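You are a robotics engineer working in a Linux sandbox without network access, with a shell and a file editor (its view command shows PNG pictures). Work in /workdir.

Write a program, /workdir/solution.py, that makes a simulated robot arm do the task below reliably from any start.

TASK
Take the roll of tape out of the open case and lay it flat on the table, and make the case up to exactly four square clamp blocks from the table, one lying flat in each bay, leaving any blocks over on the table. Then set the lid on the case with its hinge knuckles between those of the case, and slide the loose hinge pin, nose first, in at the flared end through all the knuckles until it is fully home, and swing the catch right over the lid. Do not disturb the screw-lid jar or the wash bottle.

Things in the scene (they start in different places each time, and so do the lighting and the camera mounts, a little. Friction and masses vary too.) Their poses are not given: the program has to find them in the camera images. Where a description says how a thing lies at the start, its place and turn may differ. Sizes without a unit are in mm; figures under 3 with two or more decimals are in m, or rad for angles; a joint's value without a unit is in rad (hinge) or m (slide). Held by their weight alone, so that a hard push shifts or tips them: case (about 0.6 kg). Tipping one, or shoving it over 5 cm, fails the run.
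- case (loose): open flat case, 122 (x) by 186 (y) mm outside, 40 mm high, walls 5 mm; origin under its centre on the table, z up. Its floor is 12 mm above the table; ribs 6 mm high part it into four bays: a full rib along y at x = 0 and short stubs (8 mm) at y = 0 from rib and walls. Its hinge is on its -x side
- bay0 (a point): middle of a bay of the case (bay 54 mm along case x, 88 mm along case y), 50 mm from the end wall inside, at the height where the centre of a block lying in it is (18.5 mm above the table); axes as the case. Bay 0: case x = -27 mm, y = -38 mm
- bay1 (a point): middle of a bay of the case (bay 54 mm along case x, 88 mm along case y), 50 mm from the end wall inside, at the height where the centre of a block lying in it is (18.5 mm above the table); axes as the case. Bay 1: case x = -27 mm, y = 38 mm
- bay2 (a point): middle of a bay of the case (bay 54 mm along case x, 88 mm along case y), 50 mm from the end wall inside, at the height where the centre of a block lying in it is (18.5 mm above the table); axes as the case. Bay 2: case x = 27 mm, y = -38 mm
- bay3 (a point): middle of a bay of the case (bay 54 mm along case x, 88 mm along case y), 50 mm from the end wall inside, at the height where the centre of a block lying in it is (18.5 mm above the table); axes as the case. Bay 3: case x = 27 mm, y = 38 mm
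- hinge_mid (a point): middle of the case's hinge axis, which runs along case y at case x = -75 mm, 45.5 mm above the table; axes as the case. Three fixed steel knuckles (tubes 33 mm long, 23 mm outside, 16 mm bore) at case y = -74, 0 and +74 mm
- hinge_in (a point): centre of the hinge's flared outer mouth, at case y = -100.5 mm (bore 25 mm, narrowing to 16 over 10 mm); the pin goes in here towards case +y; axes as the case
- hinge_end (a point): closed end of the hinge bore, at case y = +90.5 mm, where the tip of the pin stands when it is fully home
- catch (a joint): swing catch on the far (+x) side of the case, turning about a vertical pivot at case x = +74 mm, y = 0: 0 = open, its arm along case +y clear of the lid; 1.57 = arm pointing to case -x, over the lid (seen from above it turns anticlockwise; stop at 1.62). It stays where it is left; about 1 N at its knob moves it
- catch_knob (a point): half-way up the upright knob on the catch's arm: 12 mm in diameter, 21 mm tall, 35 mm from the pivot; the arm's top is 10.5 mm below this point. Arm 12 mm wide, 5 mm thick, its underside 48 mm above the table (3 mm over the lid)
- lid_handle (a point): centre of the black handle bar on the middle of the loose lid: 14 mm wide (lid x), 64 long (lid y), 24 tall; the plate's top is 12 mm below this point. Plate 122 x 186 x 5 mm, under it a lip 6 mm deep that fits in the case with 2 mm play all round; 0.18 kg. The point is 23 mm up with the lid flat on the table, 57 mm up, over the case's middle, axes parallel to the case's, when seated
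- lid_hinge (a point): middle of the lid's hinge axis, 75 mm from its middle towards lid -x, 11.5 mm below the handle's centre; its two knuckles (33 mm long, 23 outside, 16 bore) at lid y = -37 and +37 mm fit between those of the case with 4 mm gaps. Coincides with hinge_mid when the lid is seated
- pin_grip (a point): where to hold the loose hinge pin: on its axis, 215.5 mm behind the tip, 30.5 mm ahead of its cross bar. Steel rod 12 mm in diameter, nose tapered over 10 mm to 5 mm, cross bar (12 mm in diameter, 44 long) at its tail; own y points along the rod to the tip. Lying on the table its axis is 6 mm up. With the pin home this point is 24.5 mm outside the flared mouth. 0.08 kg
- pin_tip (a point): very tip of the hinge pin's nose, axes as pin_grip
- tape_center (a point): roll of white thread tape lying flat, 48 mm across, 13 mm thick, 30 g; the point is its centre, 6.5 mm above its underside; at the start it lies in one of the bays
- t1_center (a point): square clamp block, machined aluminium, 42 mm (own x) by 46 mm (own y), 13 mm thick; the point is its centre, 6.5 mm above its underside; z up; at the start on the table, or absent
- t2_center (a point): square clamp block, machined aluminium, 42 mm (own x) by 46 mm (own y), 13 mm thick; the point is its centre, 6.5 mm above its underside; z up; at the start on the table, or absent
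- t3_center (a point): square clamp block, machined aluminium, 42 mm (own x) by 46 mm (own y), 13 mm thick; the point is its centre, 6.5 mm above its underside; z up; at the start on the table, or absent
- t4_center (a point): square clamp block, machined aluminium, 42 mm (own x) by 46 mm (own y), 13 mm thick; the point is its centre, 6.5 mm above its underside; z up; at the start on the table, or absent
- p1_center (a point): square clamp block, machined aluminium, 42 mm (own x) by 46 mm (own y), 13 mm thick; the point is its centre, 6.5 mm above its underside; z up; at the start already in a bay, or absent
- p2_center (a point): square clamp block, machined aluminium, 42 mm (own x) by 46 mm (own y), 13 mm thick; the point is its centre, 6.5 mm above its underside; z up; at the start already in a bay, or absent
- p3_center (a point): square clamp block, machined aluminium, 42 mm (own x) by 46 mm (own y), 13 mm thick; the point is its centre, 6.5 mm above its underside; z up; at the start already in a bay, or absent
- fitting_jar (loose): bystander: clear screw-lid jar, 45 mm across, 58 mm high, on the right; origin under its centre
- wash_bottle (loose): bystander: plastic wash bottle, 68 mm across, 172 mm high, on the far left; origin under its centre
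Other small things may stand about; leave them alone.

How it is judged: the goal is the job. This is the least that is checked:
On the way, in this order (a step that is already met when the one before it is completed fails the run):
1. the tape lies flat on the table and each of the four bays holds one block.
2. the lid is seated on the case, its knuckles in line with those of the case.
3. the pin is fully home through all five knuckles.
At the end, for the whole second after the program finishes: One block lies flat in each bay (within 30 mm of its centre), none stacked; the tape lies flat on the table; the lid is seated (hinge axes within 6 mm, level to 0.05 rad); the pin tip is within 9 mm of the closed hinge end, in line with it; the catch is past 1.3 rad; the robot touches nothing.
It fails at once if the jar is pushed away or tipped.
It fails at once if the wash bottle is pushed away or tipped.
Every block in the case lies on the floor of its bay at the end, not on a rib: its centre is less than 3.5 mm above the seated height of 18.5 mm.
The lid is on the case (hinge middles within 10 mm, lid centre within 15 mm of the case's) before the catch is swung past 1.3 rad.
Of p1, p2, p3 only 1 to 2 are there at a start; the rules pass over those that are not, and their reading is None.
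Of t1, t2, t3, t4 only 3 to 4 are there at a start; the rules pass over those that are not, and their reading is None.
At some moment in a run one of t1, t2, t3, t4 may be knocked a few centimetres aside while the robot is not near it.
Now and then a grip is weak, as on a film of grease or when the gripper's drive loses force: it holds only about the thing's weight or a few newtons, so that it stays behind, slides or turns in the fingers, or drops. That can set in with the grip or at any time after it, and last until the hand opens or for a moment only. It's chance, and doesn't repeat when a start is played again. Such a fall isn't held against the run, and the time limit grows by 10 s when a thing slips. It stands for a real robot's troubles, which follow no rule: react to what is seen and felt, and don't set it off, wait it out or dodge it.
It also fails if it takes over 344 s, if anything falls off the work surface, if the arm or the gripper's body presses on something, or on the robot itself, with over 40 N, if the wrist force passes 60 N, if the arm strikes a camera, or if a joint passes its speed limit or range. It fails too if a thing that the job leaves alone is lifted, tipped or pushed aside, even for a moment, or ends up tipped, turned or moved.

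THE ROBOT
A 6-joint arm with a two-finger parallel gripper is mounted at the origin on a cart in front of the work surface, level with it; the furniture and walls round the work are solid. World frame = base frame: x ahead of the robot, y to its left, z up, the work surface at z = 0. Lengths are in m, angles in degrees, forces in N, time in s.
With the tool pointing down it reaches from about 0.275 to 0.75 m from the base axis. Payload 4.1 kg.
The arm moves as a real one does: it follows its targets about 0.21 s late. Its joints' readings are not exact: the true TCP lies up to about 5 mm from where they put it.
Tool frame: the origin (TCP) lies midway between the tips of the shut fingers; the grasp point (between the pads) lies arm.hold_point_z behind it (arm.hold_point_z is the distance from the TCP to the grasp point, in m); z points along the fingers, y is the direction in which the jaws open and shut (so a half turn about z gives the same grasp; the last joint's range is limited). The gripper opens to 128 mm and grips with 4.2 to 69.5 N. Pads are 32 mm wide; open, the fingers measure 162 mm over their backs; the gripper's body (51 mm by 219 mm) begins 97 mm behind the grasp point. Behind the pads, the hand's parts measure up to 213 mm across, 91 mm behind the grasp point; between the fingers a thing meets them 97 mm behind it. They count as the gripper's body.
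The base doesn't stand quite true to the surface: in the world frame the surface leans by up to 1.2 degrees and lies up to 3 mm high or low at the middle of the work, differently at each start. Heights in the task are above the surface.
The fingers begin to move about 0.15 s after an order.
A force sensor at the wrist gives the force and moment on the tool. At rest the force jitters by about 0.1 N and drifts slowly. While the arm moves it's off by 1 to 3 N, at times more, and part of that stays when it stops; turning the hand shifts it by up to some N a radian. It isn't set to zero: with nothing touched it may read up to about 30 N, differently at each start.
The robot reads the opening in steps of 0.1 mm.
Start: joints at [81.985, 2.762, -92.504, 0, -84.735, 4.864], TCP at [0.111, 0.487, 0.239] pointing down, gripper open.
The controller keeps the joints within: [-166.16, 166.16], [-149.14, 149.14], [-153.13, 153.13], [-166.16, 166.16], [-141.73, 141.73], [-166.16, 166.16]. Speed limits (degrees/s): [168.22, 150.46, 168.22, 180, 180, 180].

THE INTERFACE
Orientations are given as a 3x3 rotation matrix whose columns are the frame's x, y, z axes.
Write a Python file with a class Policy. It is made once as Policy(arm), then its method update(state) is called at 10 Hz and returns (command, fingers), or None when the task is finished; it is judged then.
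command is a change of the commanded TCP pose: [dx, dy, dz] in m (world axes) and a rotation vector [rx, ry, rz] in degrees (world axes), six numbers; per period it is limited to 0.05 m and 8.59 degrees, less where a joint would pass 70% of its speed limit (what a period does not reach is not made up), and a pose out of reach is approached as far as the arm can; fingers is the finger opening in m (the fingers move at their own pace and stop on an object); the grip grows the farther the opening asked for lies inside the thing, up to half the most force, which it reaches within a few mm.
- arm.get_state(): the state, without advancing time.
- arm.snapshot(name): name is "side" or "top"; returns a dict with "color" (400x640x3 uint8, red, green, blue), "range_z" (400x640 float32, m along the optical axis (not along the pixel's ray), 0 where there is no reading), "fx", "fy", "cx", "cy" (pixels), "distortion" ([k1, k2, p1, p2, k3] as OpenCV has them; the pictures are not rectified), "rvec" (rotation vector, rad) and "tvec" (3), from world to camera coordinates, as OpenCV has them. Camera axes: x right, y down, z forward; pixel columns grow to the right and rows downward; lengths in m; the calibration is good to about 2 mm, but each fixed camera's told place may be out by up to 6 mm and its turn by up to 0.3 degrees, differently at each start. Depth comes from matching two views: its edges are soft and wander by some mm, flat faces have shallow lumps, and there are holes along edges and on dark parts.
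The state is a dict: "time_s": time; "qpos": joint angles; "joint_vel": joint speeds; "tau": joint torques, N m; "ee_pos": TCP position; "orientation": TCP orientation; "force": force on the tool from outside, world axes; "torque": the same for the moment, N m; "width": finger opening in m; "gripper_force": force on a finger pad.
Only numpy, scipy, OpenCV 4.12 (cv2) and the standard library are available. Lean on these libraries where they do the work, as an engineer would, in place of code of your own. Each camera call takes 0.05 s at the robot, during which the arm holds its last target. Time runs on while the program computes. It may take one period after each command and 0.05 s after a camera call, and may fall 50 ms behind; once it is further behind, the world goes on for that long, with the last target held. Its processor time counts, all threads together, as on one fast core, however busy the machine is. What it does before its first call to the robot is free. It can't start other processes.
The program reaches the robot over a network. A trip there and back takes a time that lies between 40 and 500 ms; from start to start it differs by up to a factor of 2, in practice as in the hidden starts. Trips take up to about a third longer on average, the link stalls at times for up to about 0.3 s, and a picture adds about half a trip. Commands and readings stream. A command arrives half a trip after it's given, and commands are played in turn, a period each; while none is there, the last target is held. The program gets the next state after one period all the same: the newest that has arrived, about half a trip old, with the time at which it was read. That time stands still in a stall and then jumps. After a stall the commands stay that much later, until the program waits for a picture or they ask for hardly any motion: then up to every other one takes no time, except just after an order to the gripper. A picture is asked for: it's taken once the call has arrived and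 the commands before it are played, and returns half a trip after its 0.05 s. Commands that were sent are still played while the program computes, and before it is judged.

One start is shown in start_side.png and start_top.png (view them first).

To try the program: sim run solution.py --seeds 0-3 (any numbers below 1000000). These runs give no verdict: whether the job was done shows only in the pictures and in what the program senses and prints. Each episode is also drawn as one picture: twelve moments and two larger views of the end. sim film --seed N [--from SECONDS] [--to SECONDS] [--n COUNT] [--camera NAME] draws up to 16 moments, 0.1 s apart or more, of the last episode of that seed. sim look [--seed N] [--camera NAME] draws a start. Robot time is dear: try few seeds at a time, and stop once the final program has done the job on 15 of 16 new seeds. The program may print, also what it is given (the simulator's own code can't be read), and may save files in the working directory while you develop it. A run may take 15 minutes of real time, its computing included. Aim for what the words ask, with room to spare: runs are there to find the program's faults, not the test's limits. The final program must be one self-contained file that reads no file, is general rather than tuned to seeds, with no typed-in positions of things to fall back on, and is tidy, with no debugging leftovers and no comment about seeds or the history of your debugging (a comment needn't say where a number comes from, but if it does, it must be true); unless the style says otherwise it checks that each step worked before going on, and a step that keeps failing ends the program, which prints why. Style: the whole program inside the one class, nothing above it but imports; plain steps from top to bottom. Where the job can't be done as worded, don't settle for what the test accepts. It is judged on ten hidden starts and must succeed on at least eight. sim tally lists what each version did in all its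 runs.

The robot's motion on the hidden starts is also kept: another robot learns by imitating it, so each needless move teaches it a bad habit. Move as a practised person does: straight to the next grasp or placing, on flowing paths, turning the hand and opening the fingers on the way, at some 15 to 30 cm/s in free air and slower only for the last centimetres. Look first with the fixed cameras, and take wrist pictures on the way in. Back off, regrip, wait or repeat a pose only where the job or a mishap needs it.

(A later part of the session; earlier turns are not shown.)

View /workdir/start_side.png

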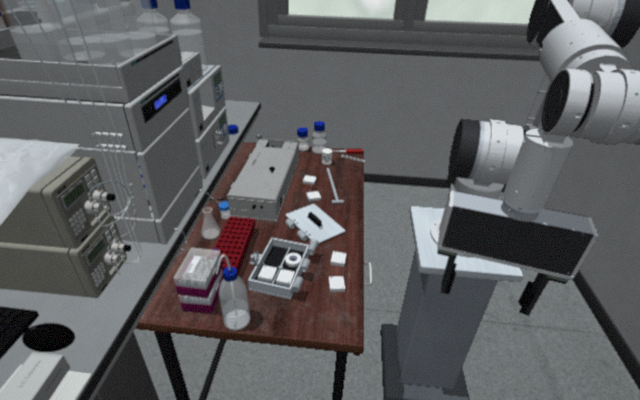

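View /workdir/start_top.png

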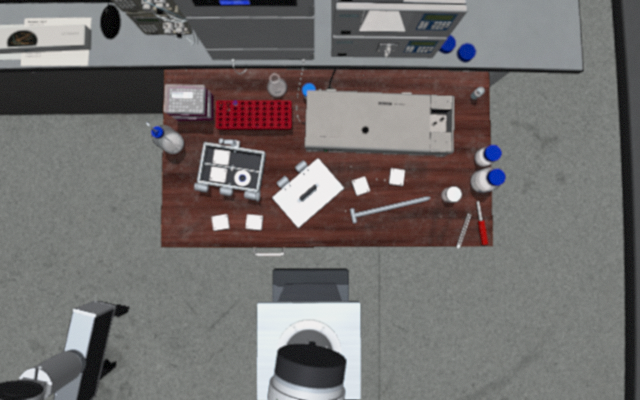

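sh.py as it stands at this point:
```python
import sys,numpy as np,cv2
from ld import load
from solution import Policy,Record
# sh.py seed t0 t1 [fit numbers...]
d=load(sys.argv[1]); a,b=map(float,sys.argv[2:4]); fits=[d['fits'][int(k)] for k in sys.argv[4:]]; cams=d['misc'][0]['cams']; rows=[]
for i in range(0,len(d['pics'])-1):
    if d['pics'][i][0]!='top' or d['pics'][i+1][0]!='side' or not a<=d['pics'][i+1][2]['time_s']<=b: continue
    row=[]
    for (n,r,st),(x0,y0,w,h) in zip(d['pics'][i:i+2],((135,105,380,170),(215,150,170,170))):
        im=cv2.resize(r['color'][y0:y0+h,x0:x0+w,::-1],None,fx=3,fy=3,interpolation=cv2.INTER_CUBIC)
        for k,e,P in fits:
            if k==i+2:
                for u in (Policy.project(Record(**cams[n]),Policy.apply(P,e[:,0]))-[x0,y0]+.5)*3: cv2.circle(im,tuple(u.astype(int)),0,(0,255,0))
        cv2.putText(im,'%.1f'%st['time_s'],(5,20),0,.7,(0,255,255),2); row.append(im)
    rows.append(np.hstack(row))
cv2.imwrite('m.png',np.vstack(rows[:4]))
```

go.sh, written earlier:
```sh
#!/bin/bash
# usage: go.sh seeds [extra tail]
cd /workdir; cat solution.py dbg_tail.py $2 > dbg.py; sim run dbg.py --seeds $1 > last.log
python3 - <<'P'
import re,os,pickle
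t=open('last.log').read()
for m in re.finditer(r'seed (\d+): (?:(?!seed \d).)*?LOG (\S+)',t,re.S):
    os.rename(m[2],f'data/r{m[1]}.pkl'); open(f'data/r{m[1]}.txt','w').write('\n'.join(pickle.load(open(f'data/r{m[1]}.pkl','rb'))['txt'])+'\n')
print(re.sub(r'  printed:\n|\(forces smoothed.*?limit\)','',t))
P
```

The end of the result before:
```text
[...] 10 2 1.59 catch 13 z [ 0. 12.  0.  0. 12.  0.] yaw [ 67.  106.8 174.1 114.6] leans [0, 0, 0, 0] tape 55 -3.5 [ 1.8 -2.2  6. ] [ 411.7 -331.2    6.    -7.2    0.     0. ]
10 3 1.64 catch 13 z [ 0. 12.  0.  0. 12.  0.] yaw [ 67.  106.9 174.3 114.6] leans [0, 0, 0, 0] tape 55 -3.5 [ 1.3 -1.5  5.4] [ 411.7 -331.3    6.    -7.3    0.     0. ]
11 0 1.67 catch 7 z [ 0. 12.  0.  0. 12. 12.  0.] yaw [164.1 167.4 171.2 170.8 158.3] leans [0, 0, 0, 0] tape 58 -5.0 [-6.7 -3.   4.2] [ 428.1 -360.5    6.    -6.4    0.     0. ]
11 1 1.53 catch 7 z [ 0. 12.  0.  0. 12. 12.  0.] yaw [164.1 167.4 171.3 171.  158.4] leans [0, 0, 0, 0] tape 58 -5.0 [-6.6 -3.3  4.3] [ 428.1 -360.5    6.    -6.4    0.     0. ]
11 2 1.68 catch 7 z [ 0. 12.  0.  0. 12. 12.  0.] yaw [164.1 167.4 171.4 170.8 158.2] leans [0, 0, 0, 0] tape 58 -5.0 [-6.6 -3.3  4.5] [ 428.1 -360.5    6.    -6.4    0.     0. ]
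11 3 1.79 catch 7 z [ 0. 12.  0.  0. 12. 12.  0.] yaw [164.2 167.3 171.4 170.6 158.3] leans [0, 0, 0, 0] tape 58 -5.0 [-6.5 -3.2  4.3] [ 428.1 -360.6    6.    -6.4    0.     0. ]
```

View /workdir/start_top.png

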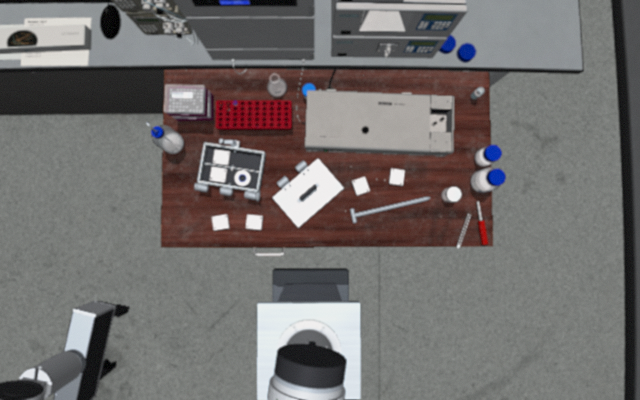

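```bash
cd /workdir && cat > inj0.py <<'P'
_Dbg=Policy
class Policy(_Dbg):
    def inject(s,r):
        if r is None: return r
        if not hasattr(s,'n'): s.n=Counter(); s.was=None; s.ev=None; s.left=0; s.rng=np.random.default_rng(int(s.case.pose[0,3]))
        if s.held is not s.was:
            s.was=s.held; s.ev=None; s.k=0; s.left=0
            if s.held:
                nm=s.held.model.name; pl=PLAN.get(nm,[]); i=s.n[nm]; s.n[nm]+=1
                if i<len(pl) and pl[i]: s.ev=(pl[i][0],s.rng.uniform(*pl[i][1:]))
        if s.ev:
            s.k+=.1; kind,v=s.ev
            go=s.k>v if kind[:2]!='in' else s.apply(inv(s.case.pose)@s.hand()@s.in_hand,(0,215.5,0))[1]>-100+v and s.k>2.5
            full={'pin':.012,'lid':.014,'catch':.012}.get(s.held.model.name,s.state['width']+.001)
            if go:
                s.ev=None; s.say('INJECT',kind,v)
                s.left,s.w=(2,full+.003) if 'drop' in kind else (999,full-.00005) if 'weak' in kind else (4,full-.00005)
        if s.left: s.left-=1; return r[0],s.w
        return r
P
mk(){ (echo "PLAN=$1"; cat inj0.py) > inj.py; }
mk "{'tape':[('drop',.1,.3)],'block':[('drop',.1,.4),None,('drop',1.0,1.3)],'lid':[('drop',.3,.9)],'pin':[('weak',.3,1.3),('inweak',10,90)]}"; ./go.sh 13-15 inj.py
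```

```text
seed 13: ran (53.9 s, 2.6 s of it while the program computed)
  peaks : {'wrist_N': 10.25, 'joint_speed': 0.34}
    LOG data/run_0.001120.pkl
    take_tape_out: the tape slipped out of the fingers
      at 8.1167
    fill_bays: the block slipped out of the fingers
      at 23.3083
    fill_bays: the block slipped out of the fingers
      at 39.7917
    fill_bays: the fingers did not get the block
      at 46.8333
    fill_bays: there is no block that the fingers can get at
      at 49.0333
    fill_bays: there is no block that the fingers can get at
      at 50.75
    Giving up: fill_bays failed 5 times.
seed 14: ran (137.92 s, 2.35 s of it while the program computed)
  peaks : {'wrist_N': 13.73, 'joint_speed': 0.46}
    LOG data/run_0.002342.pkl
    take_tape_out: the tape slipped out of the fingers
      at 9.15
    fill_bays: the block slipped out of the fingers
      at 25.575
    fill_bays: the block slipped out of the fingers
      at 41.8083
    seat_lid: the lid slipped out of the fingers
      at 66.8083
    slide_pin_home: the pin has shifted in the fingers
      at 91.1833
    slide_pin_home: the pin has sagged in the fingers
      at 105.375
    Done: the case is packed, lidded, pinned and latched.
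seed 15: ran (107.42 s, 2.49 s of it while the program computed)
  peaks : {'wrist_N': 11.7, 'joint_speed': 0.47}
    LOG data/run_0.007967.pkl
    take_tape_out: the tape slipped out of the fingers
      at 8.275
    fill_bays: the block slipped out of the fingers
      at 24.0917
    fill_bays: the block slipped out of the fingers
      at 38.0667
    seat_lid: the lid slipped out of the fingers
      at 56.5667
    slide_pin_home: the pin has sagged in the fingers
      at 78.7
    Done: the case is packed, lidded, pinned and latched.
seed 13 drawn, picture: /workdir/pics/film_36_13.png
seed 14 drawn, picture: /workdir/pics/film_36_14.png
seed 15 drawn, picture: /workdir/pics/film_36_15.png
3 run
```

```bash
cd /workdir && grep -v "sight_hand\|still_there\|follow_case" data/r13.txt | tail -50; python3 sh.py 13 40 50; echo; grep -v "sight_hand\|still_there\|follow_case\|FOUND block" data/r14.txt | tail -42;  grep -v "sight_hand\|still_there\|follow_case\|FOUND block" data/r15.txt | tail -25
```

View /workdir/m.png

```text
22.2 INJECT drop 0.28
23.3 MISHAP the block slipped out of the fingers
24.9 FOUND case [548.8 239.    0.   -4.9   0.    0. ] [0. 0. 0. 0. 0. 0.]
24.9 FOUND lid [455.1 -27.8   0.  177.7   0.    0. ] [ -70.4 -273.9    0.  -177.3    0.     0. ]
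24.9 FOUND pin [ 427.3 -255.4    6.  -146.4    0.     0. ] [ -78.5 -502.9    6.  -141.4    0.     0. ]
24.9 FOUND tape [397.  373.1   0.   -0.2   0.    0. ] [-162.8  120.6    0.     4.8    0.     0. ]
24.9 FOUND block [415.2 167.3   0.  102.9   0.    0. ] [-126.9  -82.9    0.   107.9    0.     0. ]
24.9 FOUND block [ 501.6 -206.1    0.   120.7    0.     0. ] [  -8.7 -447.5    0.   125.6    0.     0. ]
24.9 FOUND block [ 424.1 -421.5    0.    92.6    0.     0. ] [ -67.4 -668.8    0.    97.5    0.     0. ]
24.9 FOUND block [427.8 278.4   0.  153.9   0.    0. ] [-124.    28.8    0.   158.9    0.     0. ]
24.9 FOUND block [528.1 282.   12.  173.5   0.    0. ] [-24.4  41.   12.  178.5   0.    0. ]
28.3 GRIP block [421.4 278.4  -1.8 -26.1   0.    0. ] catch 10.0
30.2  w 45.75 F 34.75 in_hand [  -0.1    0.    -4.6 -180.     0.     0. ] [ 1.1 -0.3 -0.6]
32.5 RELEASE [511.4 200.9  10.9  -4.9   0.    0. ] w 45.86 F 14.99 short 0
33.3  force [0. 0. 0.]
35.5 GRIP block [409.1 167.3  -1.9  12.9   0.    0. ] catch 10.0
37.5  w 41.77 F 34.75 in_hand [ 0.4  0.  -3.9 90.   0.   0. ] [-0.  -0.2 -0.5]
38.8 INJECT drop 1.2
39.8 MISHAP the block slipped out of the fingers
42.1 FOUND case [548.8 238.9   0.   -5.    0.    0. ] [-0.  0.  0.  0.  0.  0.]
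42.1 FOUND lid [455.1 -27.8   0.  177.7   0.    0. ] [ -70.1 -273.9    0.  -177.3    0.     0. ]
42.1 FOUND pin [ 427.3 -255.4    6.  -146.4    0.     0. ] [ -78.1 -503.     6.  -141.4    0.     0. ]
42.1 FOUND tape [397.  373.1   0.   -0.2   0.    0. ] [-162.8  120.5    0.     4.8    0.     0. ]
42.1 FOUND block [ 424.1 -421.6    0.    92.6    0.     0. ] [ -66.8 -668.8    0.    97.6    0.     0. ]
42.1 FOUND block [ 501.6 -206.1    0.   120.7    0.     0. ] [  -8.3 -447.5    0.   125.7    0.     0. ]
42.1 FOUND block [528.  282.   12.  173.5   0.    0. ] [-24.4  41.1  12.  178.5   0.    0. ]
42.1 FOUND block [517.8 201.5  12.  174.7   0.    0. ] [-27.6 -40.   12.  179.7   0.    0. ]
42.1 FOUND block [529.9 177.2  25.2   0.1  11.6  -0.2] [-13.4 -63.2  25.2   5.1  11.6  -0.2]
45.6 GRIP block [524.7 176.2  26.  -89.9   0.2  11.6] catch 10.0
46.8 MISHAP the fingers did not get the block
49.0 FOUND case [548.8 239.    0.   -5.    0.    0. ] [0. 0. 0. 0. 0. 0.]
49.0 FOUND lid [455.1 -27.8   0.  177.7   0.    0. ] [ -70.  -274.     0.  -177.3    0.     0. ]
49.0 FOUND pin [ 427.3 -255.4    6.  -146.4    0.     0. ] [ -77.8 -503.1    6.  -141.4    0.     0. ]
49.0 FOUND tape [397.  373.1   0.   -0.2   0.    0. ] [-162.9  120.3    0.     4.8    0.     0. ]
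49.0 FOUND block [ 424.1 -421.5    0.    92.5    0.     0. ] [ -66.5 -669.     0.    97.5    0.     0. ]
49.0 FOUND block [ 501.6 -206.1    0.   120.7    0.     0. ] [  -8.1 -447.6    0.   125.7    0.     0. ]
49.0 FOUND block [527.9 282.1  12.  173.2   0.    0. ] [-24.5  41.   12.  178.2   0.    0. ]
49.0 FOUND block [517.8 201.5  12.  174.7   0.    0. ] [-27.6 -40.2  12.  179.7   0.    0. ]
49.0 FOUND block [526.  177.8  22.4  85.   -7.9 -17.5] [-17.3 -63.   22.4  90.1  -7.9 -17.5]
49.0 MISHAP there is no block that the fingers can get at
50.8 FOUND case [548.8 239.    0.   -5.    0.    0. ] [0. 0. 0. 0. 0. 0.]
50.8 FOUND lid [455.1 -27.8   0.  177.7   0.    0. ] [ -70.  -274.     0.  -177.3    0.     0. ]
50.8 FOUND pin [ 427.3 -255.3    6.  -146.4    0.     0. ] [ -77.9 -503.1    6.  -141.4    0.     0. ]
50.8 FOUND tape [397.  373.1   0.   -0.2   0.    0. ] [-162.9  120.3    0.     4.8    0.     0. ]
50.8 FOUND block [ 424.1 -421.6    0.    92.6    0.     0. ] [ -66.5 -669.     0.    97.6    0.     0. ]
50.8 FOUND block [ 501.6 -206.1    0.   120.8    0.     0. ] [  -8.1 -447.6    0.   125.8    0.     0. ]
50.8 FOUND block [527.9 282.1  12.  173.2   0.    0. ] [-24.5  41.   12.  178.2   0.    0. ]
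50.8 FOUND block [517.8 201.5  12.  174.7   0.    0. ] [-27.6 -40.1  12.  179.7   0.    0. ]
50.8 FOUND block [527.3 176.1  19.5  85.9  -5.1 -13.6] [-15.9 -64.6  19.5  90.9  -5.1 -13.6]
50.8 MISHAP there is no block that the fingers can get at

68.3 FOUND pin [ 401.2 -404.3    6.   -25.1    0.     0. ] [-250.2 -600.7    6.   -32.5    0.     0. ]
68.3 FOUND tape [486.6 378.5   0.   -0.2   0.    0. ] [-64.4 164.5   0.   -7.7   0.    0. ]
71.7 GRIP lid [435.9  21.8  14.1   1.    0.    0. ] catch 10.0
72.7  w 13.81 F 34.76 in_hand [ -0.1   0.  -17.   90.    0.    0. ] [-0.9  1.  10.9]
76.8  #58 sight_held  d [-0.3  3.  -1.6  0.5 -0.1 -0. ] incase [ 3.9 -4.3 60.5  0.5 -0.1 -0. ] sup 0.84 shown 1.42 err 0.22 
78.7 RELEASE [574.3 216.9  50.2 -83.   -0.    0.1] w 13.92 F 14.47 short 0
79.8  force [0. 0. 0.]
86.4 GRIP pin [ 402.3 -407.8   -1.6 -115.1    0.     0. ] catch 5.0
87.4  w 11.35 F 34.75 in_hand [ 0.2  0.   4.2 90.   0.   0. ] [0.5 0.7 6.2]
88.4 INJECT weak 1.08
91.2  #66 sight_held  d [0.2 0.2 0.  0.3 0.  0. ] incase [ -74.7 -329.6   45.8    0.3   -0.    -0. ] sup 0.22 shown 1.22 err 0.54 
91.2 MISHAP the pin has shifted in the fingers
92.4 RELEASE [ 541.  -117.1    0.4  -82.6    0.    -0. ] w 11.93 F 0.0 short 0
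93.4  force [0. 0. 0.]
95.9 KNOB 8.23
95.9 FOUND case [571.7 223.7   0.    7.4   0.    0. ] [0. 0. 0. 0. 0. 0.]
95.9 FOUND lid [572.1 223.3  34.3   7.3   0.1   0.1] [ 0.4 -0.5 34.3 -0.1  0.1  0.1]
95.9 FOUND pin [ 462.3 -255.5    6.   -15.3    0.     0. ] [-170.4 -461.1    6.   -22.7    0.     0. ]
95.9 FOUND tape [486.6 378.5   0.   -0.2   0.    0. ] [-64.4 164.5   0.   -7.7   0.    0. ]
101.6 GRIP pin [ 463.5 -259.6   -1.6 -105.3    0.     0. ] catch 8.23
102.6  w 11.35 F 34.75 in_hand [-0.1  0.   4.4 90.   0.   0. ] [0.3 0.6 6.6]
105.4  #74 sight_held  d [ 0.7 -0.1  0.   0.4  0.   0. ] incase [ -74.4 -330.5   45.4    0.4   -0.     0. ] sup 0.96 shown 1.24 err 0.33 
105.4 MISHAP the pin has sagged in the fingers
106.6 RELEASE [ 540.8 -118.     0.4  -82.6   -0.    -0. ] w 11.35 F 34.75 short 0
107.7  force [0. 0. 0.]
110.2 KNOB 5.44
110.2 FOUND case [571.7 223.7   0.    7.4   0.    0. ] [0. 0. 0. 0. 0. 0.]
110.2 FOUND lid [572.1 223.3  34.3   7.3   0.1   0.1] [ 0.3 -0.5 34.3 -0.1  0.1  0.1]
110.2 FOUND pin [ 540.4 -112.7    6.     7.6    0.     0. ] [ -74.4 -329.6    6.     0.1    0.     0. ]
110.2 FOUND tape [486.6 378.5   0.   -0.2   0.    0. ] [-64.4 164.5   0.   -7.7   0.    0. ]
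116.0 GRIP pin [ 541.3 -117.1   -1.6  -82.4    0.     0. ] catch 5.44
117.0  w 11.35 F 34.75 in_hand [ 0.   0.   4.3 90.   0.   0. ] [-0.3  0.3  6.5]
119.2  #82 sight_held  d [ 0.3  0.  -0.   0.1  0.   0. ] incase [ -74.8 -330.1   45.3    0.1    0.     0. ] sup 0.97 shown 1.16 err 0.19 
124.6 RELEASE [514.9  86.   38.1 -82.7   0.    0. ] w 11.35 F 34.75 short 0
125.6  force [0. 0. 0.]
125.6  #85 check_pin  d [ 0.3  1.  -0.   0.   0.   0. ] incase [ -74.3 -123.8   45.7    0.    -0.    -0. ] sup 1.0 shown 0.62 err 0.11 
128.7 GRIP catch [638.9 263.7  55.8  27.9   0.    0. ] catch 5.44
129.7  w 10.88 F 34.76 in_hand [ -9.1 -34.2 -59.  -15.    0.    0. ] [-1.8  1.2  6.4]
132.5 RELEASE [612.2 224.8  55.8 112.4   0.    0. ] w 11.23 F 21.86 short 0
133.6  force [0. 0. 0.]
136.4 KNOB 91.84
136.4  #92 check_pin  d [ 0.2 -0.4  0.   0.   0.   0. ] incase [ -74.1 -124.2   45.7    0.    -0.    -0. ] sup 1.0 shown 1.0 err 0.09 
74.5 GRIP pin [ 413.2 -382.5   -2.3   78.6    0.     0. ] catch 5.0
75.3  w 11.35 F 34.75 in_hand [ -0.3   0.    4.1 -90.    0.    0. ] [-1.2 -0.4  5.9]
75.7 INJECT weak 0.48
78.7  #67 sight_held  d [ 0.6 -0.1  0.   1.6  0.   0. ] incase [ -74.7 -330.    44.8    1.6    0.     0.1] sup 0.95 shown 0.93 err 0.12 
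78.7 MISHAP the pin has sagged in the fingers
79.9 RELEASE [406.  -23.   -0.7  80.7   0.1  -0. ] w 11.93 F 0.63 short 0
80.7  force [0. 0. 0.]
82.9 KNOB 6.36
82.9 FOUND case [533.6 291.9   0.   -9.3   0.    0. ] [0. 0. 0. 0. 0. 0.]
82.9 FOUND lid [533.9 292.   33.9  -9.1   0.3   0.4] [ 0.4  0.1 33.9  0.2  0.3  0.4]
82.9 FOUND pin [407.4 -20.5   6.   -9.2   0.    0. ] [ -74.3 -328.7    6.     0.1    0.     0. ]
82.9 FOUND tape [596.7 123.1   0.   -0.2   0.    0. ] [  89.5 -156.4    0.     9.1    0.     0. ]
87.9 GRIP pin [407.2 -22.3  -2.9  80.8   0.    0. ] catch 6.36
88.7  w 11.35 F 34.75 in_hand [  0.    0.    4.4 -90.    0.    0. ] [-0.5 -0.   6.4]
90.7  #77 sight_held  d [ 0.8 -0.3  0.   0.2  0.   0. ] incase [ -74.5 -330.6   44.9    0.2   -0.     0.1] sup 0.99 shown 0.92 err 0.13 
92.5 INJECT inweak 39.02
96.1 RELEASE [438.3 179.9  36.2  80.6   0.    0. ] w 11.93 F 0.52 short 0
96.9  force [0. 0. 0.]
96.9  #80 check_pin  d [-1.   1.5  0.   0.   0.  -0. ] incase [ -75.7 -123.7   45.5    0.     0.    -0. ] sup 1.0 shown 0.73 err 0.11 
99.2 GRIP catch [608.2 314.9  53.8  42.1   0.    0. ] catch 6.36
100.2  w 10.88 F 34.75 in_hand [-24.4 -25.1 -58.9 -45.    0.    0. ] [-1.4 -1.6  1.6]
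102.7 RELEASE [572.3 285.5  54.  125.7   0.    0. ] w 11.23 F 22.37 short 0
103.5  force [0. 0. 0.]
106.0 KNOB 82.24
106.0  #87 check_pin  d [ 3.1 -0.6  0.   0.   0.  -0. ] incase [ -72.5 -124.3   45.5    0.     0.    -0. ] sup 1.0 shown 1.0 err 0.13
```

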